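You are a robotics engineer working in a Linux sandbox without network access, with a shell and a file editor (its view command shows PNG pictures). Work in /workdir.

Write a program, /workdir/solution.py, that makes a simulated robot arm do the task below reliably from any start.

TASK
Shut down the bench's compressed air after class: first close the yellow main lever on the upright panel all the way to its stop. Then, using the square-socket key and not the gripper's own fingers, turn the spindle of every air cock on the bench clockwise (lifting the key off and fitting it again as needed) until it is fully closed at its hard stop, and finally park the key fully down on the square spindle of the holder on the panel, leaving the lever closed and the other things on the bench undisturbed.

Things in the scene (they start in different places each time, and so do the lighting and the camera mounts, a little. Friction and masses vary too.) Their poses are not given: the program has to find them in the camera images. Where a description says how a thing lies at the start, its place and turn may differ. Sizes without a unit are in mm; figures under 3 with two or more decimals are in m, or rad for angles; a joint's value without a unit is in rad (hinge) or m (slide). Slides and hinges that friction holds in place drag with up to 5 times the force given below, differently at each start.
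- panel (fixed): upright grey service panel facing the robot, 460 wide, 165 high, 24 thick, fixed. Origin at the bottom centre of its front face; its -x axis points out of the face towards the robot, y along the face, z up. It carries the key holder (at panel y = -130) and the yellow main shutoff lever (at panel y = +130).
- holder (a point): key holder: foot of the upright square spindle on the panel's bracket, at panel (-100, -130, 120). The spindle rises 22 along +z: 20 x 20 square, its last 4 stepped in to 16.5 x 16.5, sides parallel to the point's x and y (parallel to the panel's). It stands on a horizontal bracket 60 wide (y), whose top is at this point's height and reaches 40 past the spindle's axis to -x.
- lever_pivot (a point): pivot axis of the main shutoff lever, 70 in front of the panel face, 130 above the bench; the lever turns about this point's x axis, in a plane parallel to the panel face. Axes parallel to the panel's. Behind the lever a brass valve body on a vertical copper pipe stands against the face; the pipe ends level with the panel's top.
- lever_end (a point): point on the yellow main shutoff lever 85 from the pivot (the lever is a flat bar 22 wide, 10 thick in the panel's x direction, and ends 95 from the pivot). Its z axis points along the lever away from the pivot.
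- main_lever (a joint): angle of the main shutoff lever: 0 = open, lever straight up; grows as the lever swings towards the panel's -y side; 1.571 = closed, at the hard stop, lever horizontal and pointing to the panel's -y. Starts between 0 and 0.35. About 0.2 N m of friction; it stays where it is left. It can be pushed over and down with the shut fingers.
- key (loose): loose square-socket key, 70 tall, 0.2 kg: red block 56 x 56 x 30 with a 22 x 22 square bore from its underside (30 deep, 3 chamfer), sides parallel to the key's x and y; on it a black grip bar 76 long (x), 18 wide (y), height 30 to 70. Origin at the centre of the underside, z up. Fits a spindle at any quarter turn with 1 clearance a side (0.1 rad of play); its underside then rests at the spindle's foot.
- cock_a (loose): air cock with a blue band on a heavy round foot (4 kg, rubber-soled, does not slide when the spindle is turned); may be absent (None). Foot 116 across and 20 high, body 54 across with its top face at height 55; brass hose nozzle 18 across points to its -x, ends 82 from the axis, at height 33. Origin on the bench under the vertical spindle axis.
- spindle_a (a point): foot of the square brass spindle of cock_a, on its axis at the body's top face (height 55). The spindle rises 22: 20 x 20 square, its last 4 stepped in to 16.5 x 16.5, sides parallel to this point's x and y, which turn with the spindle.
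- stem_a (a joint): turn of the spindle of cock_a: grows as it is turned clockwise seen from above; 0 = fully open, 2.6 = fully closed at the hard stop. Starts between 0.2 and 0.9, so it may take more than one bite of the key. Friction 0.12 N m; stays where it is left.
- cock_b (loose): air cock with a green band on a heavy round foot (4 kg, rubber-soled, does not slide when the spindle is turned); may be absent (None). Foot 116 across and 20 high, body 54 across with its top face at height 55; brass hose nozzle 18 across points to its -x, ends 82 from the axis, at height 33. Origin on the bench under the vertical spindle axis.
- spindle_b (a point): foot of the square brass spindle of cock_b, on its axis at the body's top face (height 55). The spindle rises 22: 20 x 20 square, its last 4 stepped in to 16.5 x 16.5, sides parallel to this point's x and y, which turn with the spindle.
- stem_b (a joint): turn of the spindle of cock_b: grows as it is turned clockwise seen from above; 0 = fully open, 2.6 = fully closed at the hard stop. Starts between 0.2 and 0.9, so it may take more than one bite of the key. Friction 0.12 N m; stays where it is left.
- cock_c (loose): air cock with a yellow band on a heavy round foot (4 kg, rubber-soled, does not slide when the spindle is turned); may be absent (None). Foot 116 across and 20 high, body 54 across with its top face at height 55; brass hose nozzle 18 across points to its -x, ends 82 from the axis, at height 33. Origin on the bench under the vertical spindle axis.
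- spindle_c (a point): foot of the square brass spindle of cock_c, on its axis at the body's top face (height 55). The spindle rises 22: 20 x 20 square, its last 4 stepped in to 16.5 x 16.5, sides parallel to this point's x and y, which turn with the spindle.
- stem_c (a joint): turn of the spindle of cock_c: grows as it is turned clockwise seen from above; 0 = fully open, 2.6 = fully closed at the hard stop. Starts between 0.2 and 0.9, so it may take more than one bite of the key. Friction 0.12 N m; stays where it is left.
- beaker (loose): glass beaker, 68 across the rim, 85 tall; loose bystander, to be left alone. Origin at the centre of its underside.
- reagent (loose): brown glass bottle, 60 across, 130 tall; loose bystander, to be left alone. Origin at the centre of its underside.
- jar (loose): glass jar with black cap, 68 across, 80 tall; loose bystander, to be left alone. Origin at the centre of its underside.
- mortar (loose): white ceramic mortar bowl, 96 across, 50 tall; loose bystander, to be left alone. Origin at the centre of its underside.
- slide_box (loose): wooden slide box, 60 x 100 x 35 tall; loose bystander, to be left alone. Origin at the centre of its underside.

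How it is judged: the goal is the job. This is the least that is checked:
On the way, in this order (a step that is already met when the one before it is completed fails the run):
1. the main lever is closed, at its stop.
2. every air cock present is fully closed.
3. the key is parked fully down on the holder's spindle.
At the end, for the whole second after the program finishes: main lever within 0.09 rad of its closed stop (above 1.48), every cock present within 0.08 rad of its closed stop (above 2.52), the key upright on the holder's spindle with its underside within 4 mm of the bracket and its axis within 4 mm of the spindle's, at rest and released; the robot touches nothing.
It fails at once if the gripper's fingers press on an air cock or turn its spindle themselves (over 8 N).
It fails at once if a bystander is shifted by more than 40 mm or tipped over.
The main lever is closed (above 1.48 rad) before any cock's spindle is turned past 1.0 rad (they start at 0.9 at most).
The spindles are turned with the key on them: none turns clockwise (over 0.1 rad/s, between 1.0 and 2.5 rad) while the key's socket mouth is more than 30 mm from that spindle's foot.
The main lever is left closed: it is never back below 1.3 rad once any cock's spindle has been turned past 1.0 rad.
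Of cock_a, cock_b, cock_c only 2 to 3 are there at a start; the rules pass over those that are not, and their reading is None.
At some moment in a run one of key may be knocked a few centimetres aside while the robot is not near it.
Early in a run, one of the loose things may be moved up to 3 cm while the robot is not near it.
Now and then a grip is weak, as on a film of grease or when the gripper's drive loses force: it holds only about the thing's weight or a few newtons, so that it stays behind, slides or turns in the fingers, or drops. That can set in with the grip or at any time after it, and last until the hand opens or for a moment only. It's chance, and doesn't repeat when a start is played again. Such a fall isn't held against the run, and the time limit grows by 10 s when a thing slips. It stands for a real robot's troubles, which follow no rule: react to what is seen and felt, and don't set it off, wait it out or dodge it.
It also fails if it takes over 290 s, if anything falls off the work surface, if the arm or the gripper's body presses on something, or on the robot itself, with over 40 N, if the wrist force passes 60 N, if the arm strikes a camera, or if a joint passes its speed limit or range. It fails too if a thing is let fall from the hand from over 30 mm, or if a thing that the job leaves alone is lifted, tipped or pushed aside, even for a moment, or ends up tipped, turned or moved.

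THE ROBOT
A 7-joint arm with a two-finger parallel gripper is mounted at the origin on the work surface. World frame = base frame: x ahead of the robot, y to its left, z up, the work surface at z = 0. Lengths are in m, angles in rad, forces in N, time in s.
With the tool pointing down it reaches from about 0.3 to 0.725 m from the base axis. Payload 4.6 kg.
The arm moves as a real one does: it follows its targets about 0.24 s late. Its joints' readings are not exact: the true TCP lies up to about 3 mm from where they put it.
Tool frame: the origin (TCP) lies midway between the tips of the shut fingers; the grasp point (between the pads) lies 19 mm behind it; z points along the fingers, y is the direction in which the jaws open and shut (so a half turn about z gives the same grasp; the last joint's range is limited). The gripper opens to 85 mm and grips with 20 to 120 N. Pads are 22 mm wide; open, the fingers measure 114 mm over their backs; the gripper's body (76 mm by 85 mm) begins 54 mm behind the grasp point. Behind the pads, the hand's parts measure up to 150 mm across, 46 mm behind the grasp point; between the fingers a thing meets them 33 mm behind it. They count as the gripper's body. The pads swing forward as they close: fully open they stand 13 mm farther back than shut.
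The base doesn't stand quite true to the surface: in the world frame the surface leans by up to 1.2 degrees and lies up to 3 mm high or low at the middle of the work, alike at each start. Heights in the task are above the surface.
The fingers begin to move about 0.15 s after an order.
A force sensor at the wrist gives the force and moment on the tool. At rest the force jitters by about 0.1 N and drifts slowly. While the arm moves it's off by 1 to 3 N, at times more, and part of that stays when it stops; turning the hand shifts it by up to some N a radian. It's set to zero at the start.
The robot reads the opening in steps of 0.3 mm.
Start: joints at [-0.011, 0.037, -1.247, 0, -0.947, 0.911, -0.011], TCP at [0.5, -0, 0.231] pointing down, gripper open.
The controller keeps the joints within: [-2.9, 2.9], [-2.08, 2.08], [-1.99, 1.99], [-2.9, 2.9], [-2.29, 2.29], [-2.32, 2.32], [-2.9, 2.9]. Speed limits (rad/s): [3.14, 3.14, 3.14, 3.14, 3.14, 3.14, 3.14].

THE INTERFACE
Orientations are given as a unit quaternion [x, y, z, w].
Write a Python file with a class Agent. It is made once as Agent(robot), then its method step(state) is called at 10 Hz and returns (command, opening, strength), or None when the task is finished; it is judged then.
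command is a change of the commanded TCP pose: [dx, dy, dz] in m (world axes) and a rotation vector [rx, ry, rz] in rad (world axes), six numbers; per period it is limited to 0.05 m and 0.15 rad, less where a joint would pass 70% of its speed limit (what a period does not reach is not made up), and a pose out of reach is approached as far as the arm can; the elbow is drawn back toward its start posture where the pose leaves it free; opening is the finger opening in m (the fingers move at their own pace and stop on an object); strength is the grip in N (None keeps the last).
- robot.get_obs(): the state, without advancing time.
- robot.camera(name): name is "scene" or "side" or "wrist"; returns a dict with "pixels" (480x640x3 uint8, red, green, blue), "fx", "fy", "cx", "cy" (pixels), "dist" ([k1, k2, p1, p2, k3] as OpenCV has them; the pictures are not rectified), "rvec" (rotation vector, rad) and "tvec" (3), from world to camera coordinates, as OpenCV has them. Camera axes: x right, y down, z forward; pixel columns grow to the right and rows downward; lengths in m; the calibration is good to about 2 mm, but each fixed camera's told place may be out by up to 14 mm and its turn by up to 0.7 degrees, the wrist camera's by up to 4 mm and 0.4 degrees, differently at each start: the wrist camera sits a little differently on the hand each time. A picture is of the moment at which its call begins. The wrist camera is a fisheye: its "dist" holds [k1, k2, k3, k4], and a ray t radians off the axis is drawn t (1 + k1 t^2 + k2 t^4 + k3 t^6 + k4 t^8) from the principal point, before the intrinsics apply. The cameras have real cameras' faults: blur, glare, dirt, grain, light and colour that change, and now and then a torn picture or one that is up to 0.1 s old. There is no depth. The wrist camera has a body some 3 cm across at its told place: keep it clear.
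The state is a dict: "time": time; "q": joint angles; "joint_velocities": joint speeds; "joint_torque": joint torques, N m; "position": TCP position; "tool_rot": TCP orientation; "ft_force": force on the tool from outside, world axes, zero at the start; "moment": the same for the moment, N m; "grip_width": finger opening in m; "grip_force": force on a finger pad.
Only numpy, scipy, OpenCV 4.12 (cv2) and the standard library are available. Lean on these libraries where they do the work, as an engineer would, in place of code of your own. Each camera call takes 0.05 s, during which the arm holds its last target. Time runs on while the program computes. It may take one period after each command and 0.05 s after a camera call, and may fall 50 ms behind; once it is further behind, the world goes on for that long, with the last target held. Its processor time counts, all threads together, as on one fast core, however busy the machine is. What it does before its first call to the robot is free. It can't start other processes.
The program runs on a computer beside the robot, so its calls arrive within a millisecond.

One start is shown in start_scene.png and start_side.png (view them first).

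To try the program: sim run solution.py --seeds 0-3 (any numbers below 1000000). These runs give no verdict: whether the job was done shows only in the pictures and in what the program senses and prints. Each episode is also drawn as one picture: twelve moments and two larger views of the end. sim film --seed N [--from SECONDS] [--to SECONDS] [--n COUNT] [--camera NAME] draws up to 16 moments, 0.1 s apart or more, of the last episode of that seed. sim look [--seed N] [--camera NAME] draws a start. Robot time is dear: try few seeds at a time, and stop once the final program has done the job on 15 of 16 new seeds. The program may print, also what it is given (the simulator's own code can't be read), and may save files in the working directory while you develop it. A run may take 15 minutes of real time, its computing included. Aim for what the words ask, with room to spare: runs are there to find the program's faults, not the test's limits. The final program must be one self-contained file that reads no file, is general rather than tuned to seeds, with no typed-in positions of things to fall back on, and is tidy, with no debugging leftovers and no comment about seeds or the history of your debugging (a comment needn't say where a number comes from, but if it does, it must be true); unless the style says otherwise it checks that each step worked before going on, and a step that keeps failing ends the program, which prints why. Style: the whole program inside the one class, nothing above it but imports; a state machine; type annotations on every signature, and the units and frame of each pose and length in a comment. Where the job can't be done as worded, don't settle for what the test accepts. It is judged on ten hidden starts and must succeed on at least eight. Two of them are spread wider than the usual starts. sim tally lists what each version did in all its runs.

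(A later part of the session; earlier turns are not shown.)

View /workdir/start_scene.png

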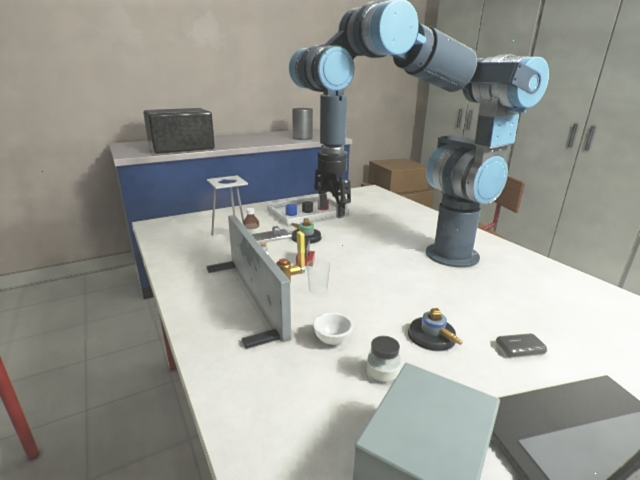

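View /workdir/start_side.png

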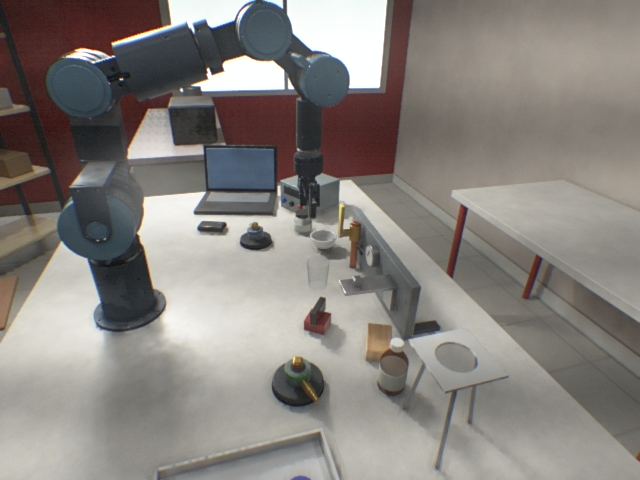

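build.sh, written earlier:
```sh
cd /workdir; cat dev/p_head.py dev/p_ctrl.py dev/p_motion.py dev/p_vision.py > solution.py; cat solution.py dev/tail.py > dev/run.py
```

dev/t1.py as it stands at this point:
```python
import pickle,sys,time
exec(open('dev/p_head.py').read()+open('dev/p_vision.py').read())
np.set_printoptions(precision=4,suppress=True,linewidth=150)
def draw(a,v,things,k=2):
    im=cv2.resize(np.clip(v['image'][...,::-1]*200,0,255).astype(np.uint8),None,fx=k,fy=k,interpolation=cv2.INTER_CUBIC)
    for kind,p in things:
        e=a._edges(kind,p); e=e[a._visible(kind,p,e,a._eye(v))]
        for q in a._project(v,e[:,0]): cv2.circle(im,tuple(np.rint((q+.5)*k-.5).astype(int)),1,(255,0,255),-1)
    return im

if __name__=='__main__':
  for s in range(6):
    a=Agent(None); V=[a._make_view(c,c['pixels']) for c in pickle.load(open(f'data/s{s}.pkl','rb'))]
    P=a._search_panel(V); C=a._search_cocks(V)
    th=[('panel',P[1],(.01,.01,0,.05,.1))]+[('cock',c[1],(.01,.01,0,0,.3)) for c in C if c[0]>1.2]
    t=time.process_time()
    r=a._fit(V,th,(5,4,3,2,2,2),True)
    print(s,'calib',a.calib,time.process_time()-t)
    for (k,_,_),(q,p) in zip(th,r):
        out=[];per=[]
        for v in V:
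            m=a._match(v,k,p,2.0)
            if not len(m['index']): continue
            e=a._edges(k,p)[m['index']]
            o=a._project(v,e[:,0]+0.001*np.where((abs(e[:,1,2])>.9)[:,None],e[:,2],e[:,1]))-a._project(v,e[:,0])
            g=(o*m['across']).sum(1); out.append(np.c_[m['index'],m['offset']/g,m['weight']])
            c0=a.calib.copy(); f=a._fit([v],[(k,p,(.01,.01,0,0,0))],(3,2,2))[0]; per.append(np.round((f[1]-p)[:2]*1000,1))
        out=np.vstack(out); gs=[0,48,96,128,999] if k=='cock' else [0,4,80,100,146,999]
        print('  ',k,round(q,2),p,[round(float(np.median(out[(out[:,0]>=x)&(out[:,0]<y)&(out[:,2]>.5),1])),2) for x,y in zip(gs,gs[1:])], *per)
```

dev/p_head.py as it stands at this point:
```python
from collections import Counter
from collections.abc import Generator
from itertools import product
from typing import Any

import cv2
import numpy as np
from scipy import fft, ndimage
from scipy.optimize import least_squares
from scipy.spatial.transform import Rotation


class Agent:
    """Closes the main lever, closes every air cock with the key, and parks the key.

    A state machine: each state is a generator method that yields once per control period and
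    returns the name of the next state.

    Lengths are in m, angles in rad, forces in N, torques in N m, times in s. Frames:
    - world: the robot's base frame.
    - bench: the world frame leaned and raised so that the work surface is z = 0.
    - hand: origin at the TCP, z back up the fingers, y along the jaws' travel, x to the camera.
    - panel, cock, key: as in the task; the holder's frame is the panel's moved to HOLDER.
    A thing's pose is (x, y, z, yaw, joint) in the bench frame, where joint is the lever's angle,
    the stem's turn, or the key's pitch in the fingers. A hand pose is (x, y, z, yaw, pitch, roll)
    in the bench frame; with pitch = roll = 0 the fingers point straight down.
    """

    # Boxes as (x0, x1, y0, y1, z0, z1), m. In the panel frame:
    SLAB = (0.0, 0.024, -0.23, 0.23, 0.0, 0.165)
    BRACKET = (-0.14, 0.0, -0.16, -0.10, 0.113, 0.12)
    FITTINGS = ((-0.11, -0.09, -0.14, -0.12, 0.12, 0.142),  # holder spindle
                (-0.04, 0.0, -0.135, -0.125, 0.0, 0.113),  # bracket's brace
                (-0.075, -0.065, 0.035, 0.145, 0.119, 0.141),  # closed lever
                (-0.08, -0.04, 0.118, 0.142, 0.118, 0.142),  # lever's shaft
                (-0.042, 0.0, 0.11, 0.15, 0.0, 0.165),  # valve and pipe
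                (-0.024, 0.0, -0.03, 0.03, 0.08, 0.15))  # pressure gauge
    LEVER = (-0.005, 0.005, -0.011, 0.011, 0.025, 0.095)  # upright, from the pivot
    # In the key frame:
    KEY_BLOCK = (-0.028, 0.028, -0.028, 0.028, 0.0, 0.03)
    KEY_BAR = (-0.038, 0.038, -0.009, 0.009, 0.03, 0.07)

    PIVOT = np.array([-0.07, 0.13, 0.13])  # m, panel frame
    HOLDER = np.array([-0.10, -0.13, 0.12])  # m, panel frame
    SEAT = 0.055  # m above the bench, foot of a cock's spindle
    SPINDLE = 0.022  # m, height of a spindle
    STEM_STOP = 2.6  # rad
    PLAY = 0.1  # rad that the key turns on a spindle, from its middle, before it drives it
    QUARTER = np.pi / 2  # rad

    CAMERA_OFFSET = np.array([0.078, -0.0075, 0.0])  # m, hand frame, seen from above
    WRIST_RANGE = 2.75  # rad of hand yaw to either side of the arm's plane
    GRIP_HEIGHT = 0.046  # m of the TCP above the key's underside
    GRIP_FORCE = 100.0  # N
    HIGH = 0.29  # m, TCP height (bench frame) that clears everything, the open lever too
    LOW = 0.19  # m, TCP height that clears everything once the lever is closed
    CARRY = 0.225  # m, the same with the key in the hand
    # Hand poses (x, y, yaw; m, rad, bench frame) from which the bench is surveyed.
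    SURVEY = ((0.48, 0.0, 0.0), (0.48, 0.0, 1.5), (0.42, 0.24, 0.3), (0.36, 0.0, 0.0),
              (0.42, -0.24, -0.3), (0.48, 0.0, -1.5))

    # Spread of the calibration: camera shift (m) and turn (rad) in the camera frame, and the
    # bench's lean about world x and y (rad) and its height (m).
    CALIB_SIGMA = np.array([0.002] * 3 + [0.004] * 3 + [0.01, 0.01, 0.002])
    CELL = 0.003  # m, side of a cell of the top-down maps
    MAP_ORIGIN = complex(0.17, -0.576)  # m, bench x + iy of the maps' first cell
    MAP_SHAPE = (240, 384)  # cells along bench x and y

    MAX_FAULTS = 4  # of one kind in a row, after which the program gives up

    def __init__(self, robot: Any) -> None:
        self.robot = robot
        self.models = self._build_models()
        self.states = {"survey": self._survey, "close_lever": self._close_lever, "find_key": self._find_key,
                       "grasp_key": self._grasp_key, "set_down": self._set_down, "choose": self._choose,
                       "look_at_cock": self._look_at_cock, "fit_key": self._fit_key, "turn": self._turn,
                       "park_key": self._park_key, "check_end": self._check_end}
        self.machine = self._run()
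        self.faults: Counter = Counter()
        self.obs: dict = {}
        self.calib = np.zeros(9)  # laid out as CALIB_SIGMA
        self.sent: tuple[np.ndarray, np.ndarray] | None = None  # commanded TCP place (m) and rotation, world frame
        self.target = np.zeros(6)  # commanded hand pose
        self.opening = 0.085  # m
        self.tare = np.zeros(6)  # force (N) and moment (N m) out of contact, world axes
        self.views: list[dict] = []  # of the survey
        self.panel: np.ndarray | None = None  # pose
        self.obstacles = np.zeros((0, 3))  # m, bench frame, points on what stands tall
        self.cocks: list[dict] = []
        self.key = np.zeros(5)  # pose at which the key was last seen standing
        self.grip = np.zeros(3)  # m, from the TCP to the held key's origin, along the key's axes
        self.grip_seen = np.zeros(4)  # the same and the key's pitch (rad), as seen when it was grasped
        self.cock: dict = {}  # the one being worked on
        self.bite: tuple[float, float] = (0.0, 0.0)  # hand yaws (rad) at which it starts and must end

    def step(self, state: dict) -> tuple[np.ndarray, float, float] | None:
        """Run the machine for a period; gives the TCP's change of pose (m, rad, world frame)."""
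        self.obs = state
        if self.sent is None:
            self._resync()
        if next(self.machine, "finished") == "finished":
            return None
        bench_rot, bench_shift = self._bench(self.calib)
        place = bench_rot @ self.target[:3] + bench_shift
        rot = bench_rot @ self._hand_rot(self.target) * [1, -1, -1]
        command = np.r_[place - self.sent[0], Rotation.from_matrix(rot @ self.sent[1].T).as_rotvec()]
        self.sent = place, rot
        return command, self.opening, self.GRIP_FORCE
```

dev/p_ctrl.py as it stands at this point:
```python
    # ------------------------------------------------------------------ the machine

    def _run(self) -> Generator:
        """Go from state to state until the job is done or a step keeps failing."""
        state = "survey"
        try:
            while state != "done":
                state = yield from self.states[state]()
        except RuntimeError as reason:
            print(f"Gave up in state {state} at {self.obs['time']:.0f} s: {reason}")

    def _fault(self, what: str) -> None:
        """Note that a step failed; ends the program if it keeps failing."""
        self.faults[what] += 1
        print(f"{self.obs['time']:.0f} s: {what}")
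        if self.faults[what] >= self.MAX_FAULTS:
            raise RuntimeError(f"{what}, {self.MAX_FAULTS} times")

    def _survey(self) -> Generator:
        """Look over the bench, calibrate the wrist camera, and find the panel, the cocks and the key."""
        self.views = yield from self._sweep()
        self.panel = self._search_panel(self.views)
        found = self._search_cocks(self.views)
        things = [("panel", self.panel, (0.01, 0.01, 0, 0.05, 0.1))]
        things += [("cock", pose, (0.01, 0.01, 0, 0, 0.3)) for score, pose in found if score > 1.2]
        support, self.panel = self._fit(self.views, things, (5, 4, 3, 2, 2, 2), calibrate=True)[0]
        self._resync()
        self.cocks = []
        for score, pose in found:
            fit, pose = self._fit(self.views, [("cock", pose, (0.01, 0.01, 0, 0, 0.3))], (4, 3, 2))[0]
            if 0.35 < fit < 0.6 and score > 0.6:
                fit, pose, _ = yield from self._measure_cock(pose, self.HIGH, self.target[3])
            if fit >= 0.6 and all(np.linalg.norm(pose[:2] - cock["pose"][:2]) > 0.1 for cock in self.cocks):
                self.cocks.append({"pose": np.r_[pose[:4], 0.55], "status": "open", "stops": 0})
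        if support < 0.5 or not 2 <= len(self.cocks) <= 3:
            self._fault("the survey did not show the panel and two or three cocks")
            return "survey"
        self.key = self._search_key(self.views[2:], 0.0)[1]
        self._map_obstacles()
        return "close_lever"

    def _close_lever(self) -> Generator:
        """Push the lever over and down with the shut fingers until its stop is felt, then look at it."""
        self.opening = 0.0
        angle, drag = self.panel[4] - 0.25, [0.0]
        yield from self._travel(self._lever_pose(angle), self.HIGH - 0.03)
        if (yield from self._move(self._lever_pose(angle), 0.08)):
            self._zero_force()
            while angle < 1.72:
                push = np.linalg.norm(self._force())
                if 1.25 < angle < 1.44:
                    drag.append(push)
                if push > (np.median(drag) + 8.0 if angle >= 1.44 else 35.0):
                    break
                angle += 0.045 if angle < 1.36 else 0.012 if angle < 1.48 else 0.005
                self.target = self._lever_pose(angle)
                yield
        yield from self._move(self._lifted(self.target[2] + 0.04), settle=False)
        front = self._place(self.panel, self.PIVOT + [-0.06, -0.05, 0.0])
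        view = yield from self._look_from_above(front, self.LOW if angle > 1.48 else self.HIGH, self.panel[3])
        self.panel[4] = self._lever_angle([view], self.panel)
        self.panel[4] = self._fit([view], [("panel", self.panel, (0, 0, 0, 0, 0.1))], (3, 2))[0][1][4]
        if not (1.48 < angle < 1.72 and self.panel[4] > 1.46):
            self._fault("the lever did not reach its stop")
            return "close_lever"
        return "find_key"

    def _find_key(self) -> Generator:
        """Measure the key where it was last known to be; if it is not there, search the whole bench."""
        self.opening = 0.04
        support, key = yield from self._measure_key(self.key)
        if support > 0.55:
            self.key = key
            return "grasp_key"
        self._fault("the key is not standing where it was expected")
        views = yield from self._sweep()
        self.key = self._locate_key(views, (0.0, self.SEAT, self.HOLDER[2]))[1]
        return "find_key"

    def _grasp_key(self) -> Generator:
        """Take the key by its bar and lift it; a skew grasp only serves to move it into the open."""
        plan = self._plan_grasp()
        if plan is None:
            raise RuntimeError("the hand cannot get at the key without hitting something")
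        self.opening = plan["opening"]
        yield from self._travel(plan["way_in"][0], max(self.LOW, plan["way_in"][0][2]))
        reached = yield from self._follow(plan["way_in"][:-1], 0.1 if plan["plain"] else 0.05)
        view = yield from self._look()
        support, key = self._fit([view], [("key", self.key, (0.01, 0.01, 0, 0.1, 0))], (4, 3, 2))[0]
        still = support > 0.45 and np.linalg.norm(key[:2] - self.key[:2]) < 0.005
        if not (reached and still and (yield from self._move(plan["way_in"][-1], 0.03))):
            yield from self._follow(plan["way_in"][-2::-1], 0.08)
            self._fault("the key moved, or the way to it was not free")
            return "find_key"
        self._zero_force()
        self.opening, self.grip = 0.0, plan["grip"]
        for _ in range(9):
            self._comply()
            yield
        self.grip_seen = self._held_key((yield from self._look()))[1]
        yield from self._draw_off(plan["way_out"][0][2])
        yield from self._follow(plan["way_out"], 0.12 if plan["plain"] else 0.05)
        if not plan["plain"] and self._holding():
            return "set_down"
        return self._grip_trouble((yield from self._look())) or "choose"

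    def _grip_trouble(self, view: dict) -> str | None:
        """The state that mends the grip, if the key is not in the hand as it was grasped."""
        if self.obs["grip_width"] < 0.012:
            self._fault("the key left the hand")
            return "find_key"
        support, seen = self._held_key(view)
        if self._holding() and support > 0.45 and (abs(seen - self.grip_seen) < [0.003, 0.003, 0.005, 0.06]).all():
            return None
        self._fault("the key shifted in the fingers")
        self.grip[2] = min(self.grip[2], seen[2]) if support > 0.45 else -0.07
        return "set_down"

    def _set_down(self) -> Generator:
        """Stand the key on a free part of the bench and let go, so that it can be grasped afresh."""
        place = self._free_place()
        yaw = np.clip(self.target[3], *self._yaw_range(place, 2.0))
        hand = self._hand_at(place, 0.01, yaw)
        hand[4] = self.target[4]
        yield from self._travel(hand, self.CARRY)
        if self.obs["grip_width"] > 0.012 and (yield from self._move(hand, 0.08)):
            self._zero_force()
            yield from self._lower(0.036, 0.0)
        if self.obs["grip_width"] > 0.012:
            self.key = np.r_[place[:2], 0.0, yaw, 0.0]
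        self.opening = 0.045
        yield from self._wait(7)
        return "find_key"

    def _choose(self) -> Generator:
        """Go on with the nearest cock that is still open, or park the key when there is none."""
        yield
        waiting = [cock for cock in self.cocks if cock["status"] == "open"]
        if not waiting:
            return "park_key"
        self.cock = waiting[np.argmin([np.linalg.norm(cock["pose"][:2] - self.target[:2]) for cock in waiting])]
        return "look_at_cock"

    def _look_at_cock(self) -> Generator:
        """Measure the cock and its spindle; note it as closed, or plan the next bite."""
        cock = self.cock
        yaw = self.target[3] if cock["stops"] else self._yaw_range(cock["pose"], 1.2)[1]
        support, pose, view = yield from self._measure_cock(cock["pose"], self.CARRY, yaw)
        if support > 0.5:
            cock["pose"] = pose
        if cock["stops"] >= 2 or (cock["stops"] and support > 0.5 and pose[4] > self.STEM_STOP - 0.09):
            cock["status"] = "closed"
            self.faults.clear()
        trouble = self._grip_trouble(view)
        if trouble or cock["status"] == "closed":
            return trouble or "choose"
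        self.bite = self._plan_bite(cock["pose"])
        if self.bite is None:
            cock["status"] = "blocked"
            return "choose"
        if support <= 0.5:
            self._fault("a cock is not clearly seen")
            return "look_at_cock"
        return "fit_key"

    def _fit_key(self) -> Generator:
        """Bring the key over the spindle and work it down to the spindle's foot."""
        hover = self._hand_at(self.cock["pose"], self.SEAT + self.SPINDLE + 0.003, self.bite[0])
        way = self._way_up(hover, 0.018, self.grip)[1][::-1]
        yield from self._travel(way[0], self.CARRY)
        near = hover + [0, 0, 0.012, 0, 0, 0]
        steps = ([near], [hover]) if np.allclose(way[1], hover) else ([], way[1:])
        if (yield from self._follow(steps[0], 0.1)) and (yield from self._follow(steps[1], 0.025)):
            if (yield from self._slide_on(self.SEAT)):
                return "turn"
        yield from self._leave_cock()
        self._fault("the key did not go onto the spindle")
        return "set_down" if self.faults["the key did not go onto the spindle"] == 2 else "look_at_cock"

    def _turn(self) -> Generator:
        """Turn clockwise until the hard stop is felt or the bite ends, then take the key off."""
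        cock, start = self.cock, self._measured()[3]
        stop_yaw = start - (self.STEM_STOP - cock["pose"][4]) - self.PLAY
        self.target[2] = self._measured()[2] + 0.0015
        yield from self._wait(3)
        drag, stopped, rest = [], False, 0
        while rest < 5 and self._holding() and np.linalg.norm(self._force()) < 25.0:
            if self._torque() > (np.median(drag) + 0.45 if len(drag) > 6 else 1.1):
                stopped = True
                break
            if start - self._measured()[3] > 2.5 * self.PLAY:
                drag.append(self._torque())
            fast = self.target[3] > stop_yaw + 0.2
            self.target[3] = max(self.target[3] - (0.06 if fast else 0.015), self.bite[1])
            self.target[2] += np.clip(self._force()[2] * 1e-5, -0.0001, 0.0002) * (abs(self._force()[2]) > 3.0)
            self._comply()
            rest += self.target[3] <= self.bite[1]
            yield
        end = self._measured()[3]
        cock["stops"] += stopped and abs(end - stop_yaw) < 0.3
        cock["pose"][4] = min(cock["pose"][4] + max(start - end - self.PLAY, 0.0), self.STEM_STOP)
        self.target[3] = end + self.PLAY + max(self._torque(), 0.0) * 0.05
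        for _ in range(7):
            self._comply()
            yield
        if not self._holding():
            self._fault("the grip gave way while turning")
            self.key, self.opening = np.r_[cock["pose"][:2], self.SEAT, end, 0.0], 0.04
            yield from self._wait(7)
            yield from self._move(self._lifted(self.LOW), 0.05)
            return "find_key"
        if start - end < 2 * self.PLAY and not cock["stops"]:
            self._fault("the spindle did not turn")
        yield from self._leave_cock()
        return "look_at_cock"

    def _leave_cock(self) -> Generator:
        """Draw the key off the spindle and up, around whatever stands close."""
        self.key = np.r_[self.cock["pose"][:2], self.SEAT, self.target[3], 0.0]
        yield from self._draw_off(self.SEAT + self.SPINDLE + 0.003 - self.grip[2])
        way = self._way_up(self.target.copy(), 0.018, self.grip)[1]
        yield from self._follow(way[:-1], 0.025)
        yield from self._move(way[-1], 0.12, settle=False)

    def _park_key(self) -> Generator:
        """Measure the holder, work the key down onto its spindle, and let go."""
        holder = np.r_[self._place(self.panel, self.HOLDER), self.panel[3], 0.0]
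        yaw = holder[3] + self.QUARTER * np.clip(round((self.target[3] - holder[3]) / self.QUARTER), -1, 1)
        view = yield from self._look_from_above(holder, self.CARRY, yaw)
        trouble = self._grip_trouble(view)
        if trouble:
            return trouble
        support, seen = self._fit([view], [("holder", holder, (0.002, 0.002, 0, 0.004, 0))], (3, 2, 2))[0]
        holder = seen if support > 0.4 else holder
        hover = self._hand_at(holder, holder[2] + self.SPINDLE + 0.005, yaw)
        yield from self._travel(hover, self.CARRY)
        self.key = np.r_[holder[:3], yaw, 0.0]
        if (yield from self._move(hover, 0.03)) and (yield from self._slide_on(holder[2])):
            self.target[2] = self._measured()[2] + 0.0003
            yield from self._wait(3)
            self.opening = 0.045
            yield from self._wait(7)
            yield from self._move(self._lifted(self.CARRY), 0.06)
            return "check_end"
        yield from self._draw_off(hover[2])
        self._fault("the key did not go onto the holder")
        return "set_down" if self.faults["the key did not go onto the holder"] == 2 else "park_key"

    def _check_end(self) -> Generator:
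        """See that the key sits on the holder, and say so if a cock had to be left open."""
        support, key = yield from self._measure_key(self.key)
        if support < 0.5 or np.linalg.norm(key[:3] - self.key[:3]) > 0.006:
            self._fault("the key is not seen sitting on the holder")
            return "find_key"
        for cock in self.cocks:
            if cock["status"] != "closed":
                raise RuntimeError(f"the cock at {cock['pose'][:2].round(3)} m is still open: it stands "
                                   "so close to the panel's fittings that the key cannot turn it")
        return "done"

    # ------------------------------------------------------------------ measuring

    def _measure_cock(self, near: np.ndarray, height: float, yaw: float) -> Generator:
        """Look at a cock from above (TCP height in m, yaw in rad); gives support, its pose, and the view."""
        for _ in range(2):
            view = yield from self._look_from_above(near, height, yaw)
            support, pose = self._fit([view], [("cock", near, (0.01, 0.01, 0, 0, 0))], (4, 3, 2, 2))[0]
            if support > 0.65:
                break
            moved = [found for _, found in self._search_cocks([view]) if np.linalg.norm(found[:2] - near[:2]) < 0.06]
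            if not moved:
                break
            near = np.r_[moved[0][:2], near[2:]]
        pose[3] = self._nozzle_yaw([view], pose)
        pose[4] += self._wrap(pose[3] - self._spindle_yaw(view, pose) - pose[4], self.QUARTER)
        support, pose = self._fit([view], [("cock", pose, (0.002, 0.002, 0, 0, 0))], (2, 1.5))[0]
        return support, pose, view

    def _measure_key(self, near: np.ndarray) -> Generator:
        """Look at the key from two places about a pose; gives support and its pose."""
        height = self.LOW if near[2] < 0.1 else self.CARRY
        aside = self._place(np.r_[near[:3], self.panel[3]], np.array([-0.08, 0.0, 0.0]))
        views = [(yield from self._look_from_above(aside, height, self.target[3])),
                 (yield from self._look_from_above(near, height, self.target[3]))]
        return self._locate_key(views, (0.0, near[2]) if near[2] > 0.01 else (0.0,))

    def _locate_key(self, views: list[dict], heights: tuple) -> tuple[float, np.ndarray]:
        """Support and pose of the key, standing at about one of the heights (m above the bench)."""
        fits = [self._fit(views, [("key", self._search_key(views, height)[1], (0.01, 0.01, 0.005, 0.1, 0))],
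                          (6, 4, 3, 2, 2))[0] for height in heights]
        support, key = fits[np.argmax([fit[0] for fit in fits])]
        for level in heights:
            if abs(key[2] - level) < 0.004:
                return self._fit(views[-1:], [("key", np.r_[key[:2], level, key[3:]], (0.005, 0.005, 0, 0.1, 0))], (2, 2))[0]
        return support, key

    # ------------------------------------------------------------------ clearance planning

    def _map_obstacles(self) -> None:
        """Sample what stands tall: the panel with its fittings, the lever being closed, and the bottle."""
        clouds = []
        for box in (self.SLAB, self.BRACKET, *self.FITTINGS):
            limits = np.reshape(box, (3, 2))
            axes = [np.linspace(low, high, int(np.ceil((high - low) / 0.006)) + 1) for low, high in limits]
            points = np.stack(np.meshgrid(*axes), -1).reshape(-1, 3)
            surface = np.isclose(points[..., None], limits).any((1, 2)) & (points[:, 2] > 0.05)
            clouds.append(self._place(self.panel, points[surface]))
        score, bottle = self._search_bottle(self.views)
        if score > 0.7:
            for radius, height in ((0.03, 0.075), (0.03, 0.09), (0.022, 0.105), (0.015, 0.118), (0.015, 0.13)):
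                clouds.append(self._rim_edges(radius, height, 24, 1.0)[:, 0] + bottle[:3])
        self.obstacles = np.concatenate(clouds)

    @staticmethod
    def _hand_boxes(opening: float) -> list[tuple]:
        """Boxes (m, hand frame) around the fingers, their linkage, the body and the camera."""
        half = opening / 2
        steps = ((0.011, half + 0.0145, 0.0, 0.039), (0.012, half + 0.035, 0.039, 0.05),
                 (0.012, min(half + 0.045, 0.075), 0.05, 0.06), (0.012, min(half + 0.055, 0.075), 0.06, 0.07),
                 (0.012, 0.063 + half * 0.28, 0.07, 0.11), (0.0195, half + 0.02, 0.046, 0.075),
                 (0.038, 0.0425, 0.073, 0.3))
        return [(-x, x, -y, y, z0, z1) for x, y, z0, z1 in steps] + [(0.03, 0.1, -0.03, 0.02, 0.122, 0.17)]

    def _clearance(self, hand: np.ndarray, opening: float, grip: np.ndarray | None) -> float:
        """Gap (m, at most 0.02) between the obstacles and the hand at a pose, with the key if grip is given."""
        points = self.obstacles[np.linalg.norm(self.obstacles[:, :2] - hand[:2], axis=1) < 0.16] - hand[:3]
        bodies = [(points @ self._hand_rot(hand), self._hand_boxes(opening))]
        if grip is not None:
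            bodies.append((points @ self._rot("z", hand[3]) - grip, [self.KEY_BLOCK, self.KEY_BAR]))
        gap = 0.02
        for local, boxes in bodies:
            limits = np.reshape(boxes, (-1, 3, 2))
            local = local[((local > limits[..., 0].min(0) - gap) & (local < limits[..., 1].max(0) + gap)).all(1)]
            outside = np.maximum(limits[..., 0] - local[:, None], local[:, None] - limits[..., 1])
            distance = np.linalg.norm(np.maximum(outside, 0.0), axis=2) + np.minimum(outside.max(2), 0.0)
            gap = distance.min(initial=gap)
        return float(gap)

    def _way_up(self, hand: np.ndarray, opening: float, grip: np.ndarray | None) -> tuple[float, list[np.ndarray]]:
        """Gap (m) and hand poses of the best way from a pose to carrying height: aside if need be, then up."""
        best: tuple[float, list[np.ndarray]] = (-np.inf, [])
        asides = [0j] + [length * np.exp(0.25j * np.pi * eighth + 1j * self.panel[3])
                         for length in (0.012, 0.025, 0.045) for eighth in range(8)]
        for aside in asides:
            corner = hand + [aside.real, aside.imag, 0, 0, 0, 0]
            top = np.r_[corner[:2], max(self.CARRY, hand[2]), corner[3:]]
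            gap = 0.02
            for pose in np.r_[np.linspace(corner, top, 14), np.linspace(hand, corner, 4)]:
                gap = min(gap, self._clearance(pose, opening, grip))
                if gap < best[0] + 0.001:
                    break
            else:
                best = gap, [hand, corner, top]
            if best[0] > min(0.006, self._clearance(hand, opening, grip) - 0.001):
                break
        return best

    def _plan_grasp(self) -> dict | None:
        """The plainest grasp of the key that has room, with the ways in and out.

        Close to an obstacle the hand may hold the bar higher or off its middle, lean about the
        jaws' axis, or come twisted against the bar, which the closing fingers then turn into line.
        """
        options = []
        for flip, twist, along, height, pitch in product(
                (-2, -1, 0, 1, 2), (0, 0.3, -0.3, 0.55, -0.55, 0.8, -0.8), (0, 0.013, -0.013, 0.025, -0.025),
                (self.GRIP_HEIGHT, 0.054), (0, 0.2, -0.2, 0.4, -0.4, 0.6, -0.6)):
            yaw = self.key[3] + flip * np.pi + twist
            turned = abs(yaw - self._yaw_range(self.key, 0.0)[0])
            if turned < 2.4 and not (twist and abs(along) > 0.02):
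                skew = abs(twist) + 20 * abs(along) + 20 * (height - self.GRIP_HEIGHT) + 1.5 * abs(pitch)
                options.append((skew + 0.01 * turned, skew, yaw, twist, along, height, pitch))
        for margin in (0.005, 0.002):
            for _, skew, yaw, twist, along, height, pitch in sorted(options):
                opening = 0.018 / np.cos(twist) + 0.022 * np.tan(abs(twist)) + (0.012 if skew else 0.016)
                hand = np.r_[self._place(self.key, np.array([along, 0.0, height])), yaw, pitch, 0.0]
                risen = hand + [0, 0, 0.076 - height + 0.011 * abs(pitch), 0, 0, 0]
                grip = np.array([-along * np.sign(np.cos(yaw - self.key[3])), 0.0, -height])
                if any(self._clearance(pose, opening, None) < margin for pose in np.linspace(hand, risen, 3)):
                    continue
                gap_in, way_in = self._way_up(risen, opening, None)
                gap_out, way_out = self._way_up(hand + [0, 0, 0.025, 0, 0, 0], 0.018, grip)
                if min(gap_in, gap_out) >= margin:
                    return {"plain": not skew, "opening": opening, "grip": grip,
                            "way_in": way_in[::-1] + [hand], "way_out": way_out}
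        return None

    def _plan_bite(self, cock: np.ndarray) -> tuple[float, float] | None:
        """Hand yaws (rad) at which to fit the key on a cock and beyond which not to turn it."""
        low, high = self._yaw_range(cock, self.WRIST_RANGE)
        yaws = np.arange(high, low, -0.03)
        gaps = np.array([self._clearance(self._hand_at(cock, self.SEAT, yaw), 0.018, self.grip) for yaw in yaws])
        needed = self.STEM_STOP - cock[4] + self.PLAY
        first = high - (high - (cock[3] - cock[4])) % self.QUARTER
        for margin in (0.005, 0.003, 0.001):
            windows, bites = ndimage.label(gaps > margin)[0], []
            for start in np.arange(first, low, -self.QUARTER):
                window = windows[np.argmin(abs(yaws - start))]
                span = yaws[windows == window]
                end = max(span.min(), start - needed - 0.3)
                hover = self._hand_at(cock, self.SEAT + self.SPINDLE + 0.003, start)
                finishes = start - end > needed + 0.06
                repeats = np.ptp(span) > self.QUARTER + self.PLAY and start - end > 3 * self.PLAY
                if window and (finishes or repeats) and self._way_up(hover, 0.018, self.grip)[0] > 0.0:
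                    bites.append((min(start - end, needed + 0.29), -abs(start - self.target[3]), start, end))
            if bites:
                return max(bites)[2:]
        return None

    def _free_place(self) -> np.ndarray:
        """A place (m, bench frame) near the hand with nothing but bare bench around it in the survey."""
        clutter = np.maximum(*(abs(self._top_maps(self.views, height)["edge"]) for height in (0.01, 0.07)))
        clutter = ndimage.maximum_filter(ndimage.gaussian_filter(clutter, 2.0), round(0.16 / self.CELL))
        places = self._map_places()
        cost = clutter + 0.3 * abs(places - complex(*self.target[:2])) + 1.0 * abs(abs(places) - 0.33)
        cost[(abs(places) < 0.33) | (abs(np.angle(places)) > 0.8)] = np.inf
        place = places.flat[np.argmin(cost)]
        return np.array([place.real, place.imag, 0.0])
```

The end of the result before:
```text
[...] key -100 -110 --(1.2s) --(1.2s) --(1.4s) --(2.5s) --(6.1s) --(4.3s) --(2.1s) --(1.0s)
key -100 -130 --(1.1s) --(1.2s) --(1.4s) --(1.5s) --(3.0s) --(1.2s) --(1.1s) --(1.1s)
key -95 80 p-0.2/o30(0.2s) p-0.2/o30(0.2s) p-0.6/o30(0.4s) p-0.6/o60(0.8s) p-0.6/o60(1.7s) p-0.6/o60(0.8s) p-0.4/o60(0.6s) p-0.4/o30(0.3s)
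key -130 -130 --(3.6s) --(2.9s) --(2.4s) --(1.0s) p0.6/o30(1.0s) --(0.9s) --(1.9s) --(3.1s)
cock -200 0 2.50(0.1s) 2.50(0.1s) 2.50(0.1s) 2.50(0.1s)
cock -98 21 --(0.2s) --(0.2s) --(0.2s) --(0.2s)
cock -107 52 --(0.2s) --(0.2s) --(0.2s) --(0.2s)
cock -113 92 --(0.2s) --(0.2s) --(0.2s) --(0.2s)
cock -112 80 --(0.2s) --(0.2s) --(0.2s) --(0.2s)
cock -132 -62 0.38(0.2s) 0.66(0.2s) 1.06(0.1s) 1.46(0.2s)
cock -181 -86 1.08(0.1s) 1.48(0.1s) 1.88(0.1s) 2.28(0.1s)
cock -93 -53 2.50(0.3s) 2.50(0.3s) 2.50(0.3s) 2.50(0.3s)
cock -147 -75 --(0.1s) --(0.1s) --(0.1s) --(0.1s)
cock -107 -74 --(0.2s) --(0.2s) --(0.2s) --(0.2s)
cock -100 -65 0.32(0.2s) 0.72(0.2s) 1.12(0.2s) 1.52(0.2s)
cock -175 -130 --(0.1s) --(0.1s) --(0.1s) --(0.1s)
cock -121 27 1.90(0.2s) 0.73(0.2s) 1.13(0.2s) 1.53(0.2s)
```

```bash
cd /workdir; python3 - <<'E'
s=open('dev/p_head.py').read()
s=s.replace("    GRIP_HEIGHT = 0.046  # m of the TCP above the key's underside\n","    DEEP_GRIP, HIGH_GRIP = 0.046, 0.054  # m of the TCP above the key's underside\n")
s=s.replace("        self.grip = np.zeros(3)","        self.grip_height = self.DEEP_GRIP  # m\n        self.grip = np.zeros(3)")
open('dev/p_head.py','w').write(s)
s=open('dev/p_ctrl.py').read()
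s=s.replace("(self.GRIP_HEIGHT, 0.054)","{self.grip_height, self.HIGH_GRIP}").replace("height - self.GRIP_HEIGHT","height - self.grip_height")
s=s.replace('''        self._map_obstacles()
''','''        self._map_obstacles()
        for cock, yaw in product(self.cocks, np.arange(0, np.pi, 0.2)):
            hand = np.r_[cock["pose"][:2], self.SEAT + self.DEEP_GRIP, yaw, 0.0, 0.0]
            if self._clearance(hand, 0.018, None) < 0.006:  # the knuckles must pass over the lever
                self.grip_height = self.HIGH_GRIP
''')
s=s.replace("for margin in (0.005, 0.003, 0.001):","for margin in (0.005, 0.003, 0.001, -0.001):")
open('dev/p_ctrl.py','w').write(s)
E
sh dev/build.sh; time sim run dev/run.py --seeds 0,2,3,5
```

```text
seed 0: ran (281.38 s, 2.48 s of it while the program computed)
  peaks (forces smoothed over 0.04 s; joint_speed as a share of its limit): {'wrist_N': 19.12, 'joint_speed': 0.49}
  printed:
    0 survey -> close_lever [ 0.6885 -0.1139  0.      0.0467  0.3486] calib [ 0.0038  0.0017 -0.0012 -0.0022 -0.0085  0.0036 -0.007  -0.0024  0.0017] cocks [[-0.251, 0.17], [-0.317, -0.165]]
    20 close_lever -> find_key 1.576
    34 find_key -> grasp_key [ 0.4761 -0.1184  0.      0.0254  0.    ] (0.9, array([ 0.4761, -0.1184,  0.    ,  0.0254,  0.    ]))
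    37 grasp_key -> choose [ 0.     0.    -0.046] [-0.0017  0.0006 -0.0493  0.011 ]
    49 choose -> look_at_cock 
    50 look_at_cock -> fit_key [0.4301 0.044  0.     5.14   0.661 ] sup 0.92 stops 0 bite [ 1.3374 -1.0016] held (0.89, array([ -0.9,  -0.3,   1.9, -34.1]))
    52 fit_key -> turn at 0.05454064455897725 off [ 0.4  0.1 -0.5 -0.2]
    62 turn -> look_at_cock peakM 0.82
    73 look_at_cock -> fit_key [0.4311 0.0441 0.     4.94   2.6043] sup 0.91 stops 0 bite [0.7649 0.3692] held (0.87, array([ -1. ,  -0.3,   1.9, -33.9]))
    76 fit_key -> turn at 0.05453935304292064 off [ 0.4  0.1 -0.5 -0.1]
    87 turn -> look_at_cock peakM 0.92
    93 look_at_cock -> fit_key [0.4313 0.0439 0.     4.76   2.6197] sup 0.92 stops 0 bite [0.5695 0.1892] held (0.89, array([ -1. ,  -0.3,   1.9, -33.7]))
    95 fit_key -> turn at 0.05453983048522826 off [ 0.3  0.1 -0.5 -0.1]
    106 turn -> look_at_cock peakM 0.98
    112 look_at_cock -> fit_key [0.4315 0.0438 0.     4.58   2.6179] sup 0.92 stops 0 bite [1.9621 1.58  ] held (0.89, array([ -1. ,  -0.3,   1.9, -34.2]))
    115 fit_key -> turn at 0.054569967051485826 off [ 0.7  0.1 -0.4 -0.2]
    125 turn -> look_at_cock peakM 0.98
    132 look_at_cock -> fit_key [0.4316 0.0437 0.     4.38   2.5907] sup 0.93 stops 0 bite [1.7893 1.38  ] held (0.85, array([ -0.5,  -0.3,   2.1, -17.3]))
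    133 fit_key -> turn at 0.05456709669433091 off [ 0.4  0.1 -0.4 -0.1]
    143 turn -> look_at_cock peakM 0.95
    150 look_at_cock -> fit_key [0.4317 0.0438 0.     4.18   2.587 ] sup 0.90 stops 0 bite [1.593 1.18 ] held (0.89, array([ -1. ,  -0.3,   1.8, -34.1]))
    152 fit_key -> turn at 0.05455035381986521 off [ 0.4  0.  -0.4 -0.1]
    162 turn -> look_at_cock peakM 0.97
    168 look_at_cock -> fit_key [0.4317 0.0438 0.     3.98   2.5974] sup 0.92 stops 0 bite [1.3826 0.98  ] held (0.84, array([-0.4, -0.3,  2.2, -9.8]))
    170 fit_key -> turn at 0.05454641667527528 off [ 0.4  0.1 -0.5 -0.1]
    180 turn -> look_at_cock peakM 0.97
    186 look_at_cock -> fit_key [0.4317 0.0438 0.     3.78   2.5919] sup 0.89 stops 0 bite [1.1881 0.78  ] held (0.89, array([ -1. ,  -0.3,   1.8, -33.1]))
    188 fit_key -> turn at 0.05454583380805164 off [ 0.6  0.1 -0.5 -0.1]
    198 turn -> look_at_cock peakM 0.93
    205 look_at_cock -> fit_key [0.4318 0.0438 0.     3.56   2.5901] sup 0.93 stops 0 bite [0.9699 0.56  ] held (0.89, array([ -1. ,  -0.3,   1.9, -34. ]))
    206 fit_key -> turn at 0.054540295555729396 off [ 0.4  0.1 -0.5 -0.1]
    216 turn -> look_at_cock peakM 0.94
    223 look_at_cock -> fit_key [0.4318 0.0438 0.     3.34   2.5848] sup 0.92 stops 0 bite [0.7552 0.34  ] held (0.82, array([-0.3, -0.3,  2.2, -9.4]))
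    225 fit_key -> turn at 0.05454231170307354 off [ 0.4  0.1 -0.5 -0.1]
    235 turn -> look_at_cock peakM 0.94
    242 look_at_cock -> fit_key [0.4321 0.0439 0.     3.14   2.6031] sup 0.92 stops 0 bite [0.5369 0.14  ] held (0.89, array([ -1. ,  -0.3,   1.8, -33.9]))
    244 fit_key -> turn at 0.05453500658898362 off [ 0.3  0.  -0.5 -0.1]
    254 turn -> look_at_cock peakM 0.98
    261 look_at_cock -> fit_key [0.4322 0.0438 0.     2.94   2.602 ] sup 0.93 stops 0 bite [1.9088 1.5108] held (0.84, array([ -0.5,  -0.2,   2. , -19.4]))
    263 fit_key -> turn at 0.05457310964926396 off [ 0.4  0.  -0.4 -0.1]
    /workdir/data/r_217245156.pkl
seed 2: ran (118.47 s, 2.42 s of it while the program computed)
  peaks (forces smoothed over 0.04 s; joint_speed as a share of its limit): {'wrist_N': 21.22, 'joint_speed': 0.54}
  printed:
    0 survey -> close_lever [ 0.6911 -0.0125  0.      0.1005  0.1679] calib [ 0.0032  0.002  -0.0007 -0.0021 -0.0033  0.0092 -0.0064  0.0015  0.0012] cocks [[-0.139, -0.038], [-0.294, -0.319]]
    14 close_lever -> find_key 1.545
    29 find_key -> grasp_key [ 0.3633  0.3154 -0.0066  1.2463  0.    ] (0.82, array([ 0.3633,  0.3154, -0.0066,  1.2463,  0.    ]))
    33 grasp_key -> choose [ 0.     0.    -0.046] [-0.0029  0.0009 -0.0426  0.0137]
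    46 choose -> look_at_cock 
    47 look_at_cock -> fit_key [ 0.5565 -0.065   0.      1.14    0.4265] sup 0.89 stops 0 bite [ 0.7135 -1.86  ] held (0.86, array([ 0.1, -0. , -0.5, -2.5]))
    50 fit_key -> turn at 0.05147541503821128 off [ 0.4 -0.  -3.5 -0.2]
    61 turn -> look_at_cock peakM 1.00
    70 look_at_cock -> choose [ 0.5571 -0.0649  0.      1.12    2.6111] sup 0.87 stops 1 bite [ 0.7135 -1.86  ] held (0.81, array([  0.7,  -0.1,  -1.8, -13.1]))
    73 choose -> look_at_cock 
    73 look_at_cock -> fit_key [ 0.4303 -0.3595  0.      3.6     0.8369] sup 0.90 stops 0 bite [ 1.1924 -0.9708] held (0.87, array([ 0.5, -0.1, -2.1, -4.9]))
    76 fit_key -> turn at 0.05153083126841898 off [ 0.3  0.  -3.5  0.7]
    87 turn -> look_at_cock peakM 1.00
    96 look_at_cock -> choose [ 0.4307 -0.359   0.      3.6     2.6117] sup 0.90 stops 1 bite [ 1.1924 -0.9708] held (0.84, array([  0.4,   0. ,  -2.3, -13.6]))
    98 choose -> park_key 
    99 park_key -> check_end at  off [ 1.6 -0.5 -2.7 -0.1]
    114 check_end -> done [ 0.6047 -0.153   0.12    0.1005  0.    ] (0.87, array([ 0.6056, -0.1535,  0.12  ,  0.0978,  0.    ]))
    /workdir/data/r_217245155.pkl
seed 3: ran (152.91 s, 3.01 s of it while the program computed)
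  peaks (forces smoothed over 0.04 s; joint_speed as a share of its limit): {'wrist_N': 31.27, 'joint_speed': 0.49}
  printed:
    0 survey -> close_lever [ 0.6265  0.1359  0.     -0.039   0.2557] calib [ 0.0035  0.0003 -0.0018 -0.001  -0.0094  0.0035 -0.0086  0.0016  0.0018] cocks [[-0.22, -0.334], [-0.132, -0.026], [-0.047, -0.399]]
    21 close_lever -> find_key 1.521
    34 find_key -> grasp_key [0.5447 0.3555 0.     0.044  0.    ] (0.94, array([0.5447, 0.3555, 0.    , 0.044 , 0.    ]))
    46 s: the key moved, or the way to it was not free
    37 grasp_key -> find_key [0. 0. 0.] [0. 0. 0. 0.]
    46 find_key -> grasp_key [0.5016 0.3513 0.     0.0499 0.    ] (0.88, array([0.5016, 0.3513, 0.    , 0.0499, 0.    ]))
    49 grasp_key -> choose [ 0.     0.    -0.046] [-0.0001  0.0007 -0.0474  0.0078]
    61 choose -> look_at_cock 
    62 look_at_cock -> fit_key [0.4934 0.1152 0.     2.76   0.826 ] sup 0.85 stops 0 bite [ 1.934 -0.24 ] held (0.85, array([ -2. ,   0.3,  -0.2, -34.3]))
    64 fit_key -> turn at 0.055340213291564216 off [ 0.6  0.2  0.3 -0.1]
    74 turn -> look_at_cock peakM 0.94
    83 look_at_cock -> choose [0.4932 0.1155 0.     2.76   2.5794] sup 0.86 stops 1 bite [ 1.934 -0.24 ] held (0.86, array([-0.3,  0.1, -0.9,  4.6]))
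    85 choose -> look_at_cock 
    85 look_at_cock -> fit_key [ 0.3939 -0.1884  0.      1.58    0.6142] sup 0.84 stops 0 bite [ 0.9658 -1.42  ] held (0.8, array([-0.3, -0. , -0.2,  9.2]))
    88 fit_key -> turn at 0.05473239611929136 off [-0.2 -0.2 -0.3  0.1]
    98 turn -> look_at_cock peakM 0.94
    107 look_at_cock -> choose [ 0.394  -0.1888  0.      1.52    2.597 ] sup 0.91 stops 1 bite [ 0.9658 -1.42  ] held (0.89, array([-0.1,  0.2, -0.2,  0.3]))
    109 choose -> look_at_cock 
    110 look_at_cock -> fit_key [ 0.5635 -0.2615  0.      0.84    0.5203] sup 0.91 stops 0 bite [ 0.3197 -2.16  ] held (0.8, array([-0.3,  0.1, -0.3,  7.2]))
    113 fit_key -> turn at 0.05644190015331334 off [-0.1 -0.4  1.4  0.2]
    123 turn -> look_at_cock peakM 0.99
    132 look_at_cock -> choose [ 0.5635 -0.2622  0.      0.82    2.6141] sup 0.92 stops 1 bite [ 0.3197 -2.16  ] held (0.88, array([-0.2,  0.1, -0.1,  5.1]))
    134 choose -> park_key 
    134 park_key -> check_end at  off [0.2 0.1 0.8 0.4]
    148 check_end -> done [ 0.5226  0.009   0.12   -1.6098  0.    ] (0.83, array([0.5234, 0.0096, 0.12  , 1.545 , 0.    ]))
    /workdir/data/r_217245154.pkl
seed 5: ran (281.31 s, 3.01 s of it while the program computed)
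  peaks (forces smoothed over 0.04 s; joint_speed as a share of its limit): {'wrist_N': 29.99, 'joint_speed': 0.49}
  printed:
    0 survey -> close_lever [0.6947 0.1208 0.     0.1001 0.075 ] calib [ 0.0038 -0.0021 -0.001   0.0015 -0.0054  0.0076 -0.0073  0.0035  0.0003] cocks [[-0.221, -0.011], [-0.294, -0.256], [-0.176, 0.19]]
    20 close_lever -> find_key 1.528
    34 find_key -> grasp_key [ 0.5989 -0.1129  0.      2.1126  0.    ] (0.81, array([ 0.5989, -0.1129,  0.    ,  2.1126,  0.    ]))
    51 s: the key shifted in the fingers
    38 grasp_key -> set_down [-0.      0.     -0.0529] [ 0.0009  0.0015 -0.0469  0.0071]
    51 set_down -> find_key 
    61 find_key -> grasp_key [ 0.3113  0.1111 -0.0066  2.1157  0.    ] (0.92, array([ 0.3113,  0.1111, -0.0066,  2.1157,  0.    ]))
    65 grasp_key -> choose [-0.     0.    -0.046] [ 0.0003  0.0009 -0.0441  0.0116]
    77 choose -> look_at_cock 
    77 look_at_cock -> fit_key [0.4751 0.0879 0.     3.86   0.6614] sup 0.91 stops 0 bite [ 1.6278 -0.7108] held (0.73, array([ -0.3,   0.1,   0.1, -17.5]))
    81 fit_key -> turn at 0.050583893195404794 off [   0.1   -1.9   -4.4 -136.5]
    97 turn -> look_at_cock peakM 0.75
    105 look_at_cock -> choose [0.4755 0.0879 0.     3.86   2.5971] sup 0.95 stops 1 bite [ 1.6278 -0.7108] held (0.84, array([-0.1, -0.3, -1. , -3.1]))
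    107 choose -> look_at_cock 
    107 look_at_cock -> fit_key [0.5001 0.2918 0.     1.44   0.8034] sup 0.89 stops 0 bite [2.2074 0.0108] held (0.71, array([0.5, 0.1, 0.9, 0.7]))
    111 fit_key -> turn at 0.05058263835855964 off [   0.6   -1.6   -4.4 -135.8]
    126 turn -> look_at_cock peakM 0.75
    134 look_at_cock -> choose [0.5005 0.292  0.     1.4    2.5849] sup 0.88 stops 1 bite [2.2074 0.0108] held (0.77, array([-0.4, -0.2,  1.2, -1.3]))
    136 choose -> look_at_cock 
    136 look_at_cock -> fit_key [ 0.4277 -0.1633  0.      0.24    0.2498] sup 0.90 stops 0 bite [ 1.561  -1.1892] held (0.82, array([-0.4, -0.1,  1.1, -1.8]))
    140 fit_key -> turn at 0.05070630642715114 off [ 0.  -0.6 -4.3  0.2]
    151 turn -> look_at_cock peakM 0.79
    163 look_at_cock -> fit_key [ 0.4279 -0.1633  0.      0.04    2.6193] sup 0.91 stops 0 bite [0.5623 0.1816] held (0.82, array([-0.4, -0. ,  1.1, -1.5]))
    166 fit_key -> turn at 0.05063544663072149 off [-0.7 -0.4 -4.4  0.1]
    177 turn -> look_at_cock peakM 0.96
    184 look_at_cock -> fit_key [ 0.428  -0.1634  0.      6.14    2.6187] sup 0.91 stops 0 bite [ 0.3797 -0.0016] held (0.83, array([-0.4, -0. ,  1.1, -1.3]))
    186 fit_key -> turn at 0.05062944172741628 off [-0.5 -0.2 -4.4  0.2]
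    197 turn -> look_at_cock peakM 1.04
    204 look_at_cock -> fit_key [ 0.428  -0.1633  0.      5.96    2.608 ] sup 0.92 stops 0 bite [ 0.2104 -0.1816] held (0.8, array([-0.4, -0.1,  1.2, -2.1]))
    206 fit_key -> turn at 0.05061974920952435 off [-0.5 -0.2 -4.4 -0.1]
    217 turn -> look_at_cock peakM 1.04
    224 look_at_cock -> fit_key [ 0.4281 -0.1635  0.      5.78    2.6131] sup 0.91 stops 0 bite [1.5961 1.2092] held (0.82, array([-0.4, -0.1,  1.1, -2.1]))
    226 fit_key -> turn at 0.050720588178125275 off [ 0.1 -0.7 -4.3  0.2]
    238 turn -> look_at_cock peakM 1.01
    245 look_at_cock -> fit_key [ 0.4282 -0.1636  0.      5.6     2.6194] sup 0.92 stops 0 bite [1.4098 1.0292] held (0.82, array([-0.4, -0. ,  1.1, -2.2]))
    246 fit_key -> turn at 0.05071551836495071 off [ 0.  -0.7 -4.3  0.1]
    258 turn -> look_at_cock peakM 0.99
    265 look_at_cock -> fit_key [ 0.4282 -0.1635  0.      5.42    2.6237] sup 0.93 stops 0 bite [1.2255 0.8492] held (0.83, array([-0.5,  0. ,  1. , -2. ]))
    266 fit_key -> turn at 0.05072240147084024 off [-0.1 -0.8 -4.3  0.1]
    /workdir/data/r_217245159.pkl
seed 0 drawn, picture: /workdir/pics/film_12_0.png
seed 2 drawn, picture: /workdir/pics/film_12_2.png
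seed 3 drawn, picture: /workdir/pics/film_12_3.png
seed 5 drawn, picture: /workdir/pics/film_12_5.png
4 run

real	3m58.820s
user	0m0.035s
sys	0m0.000s
```

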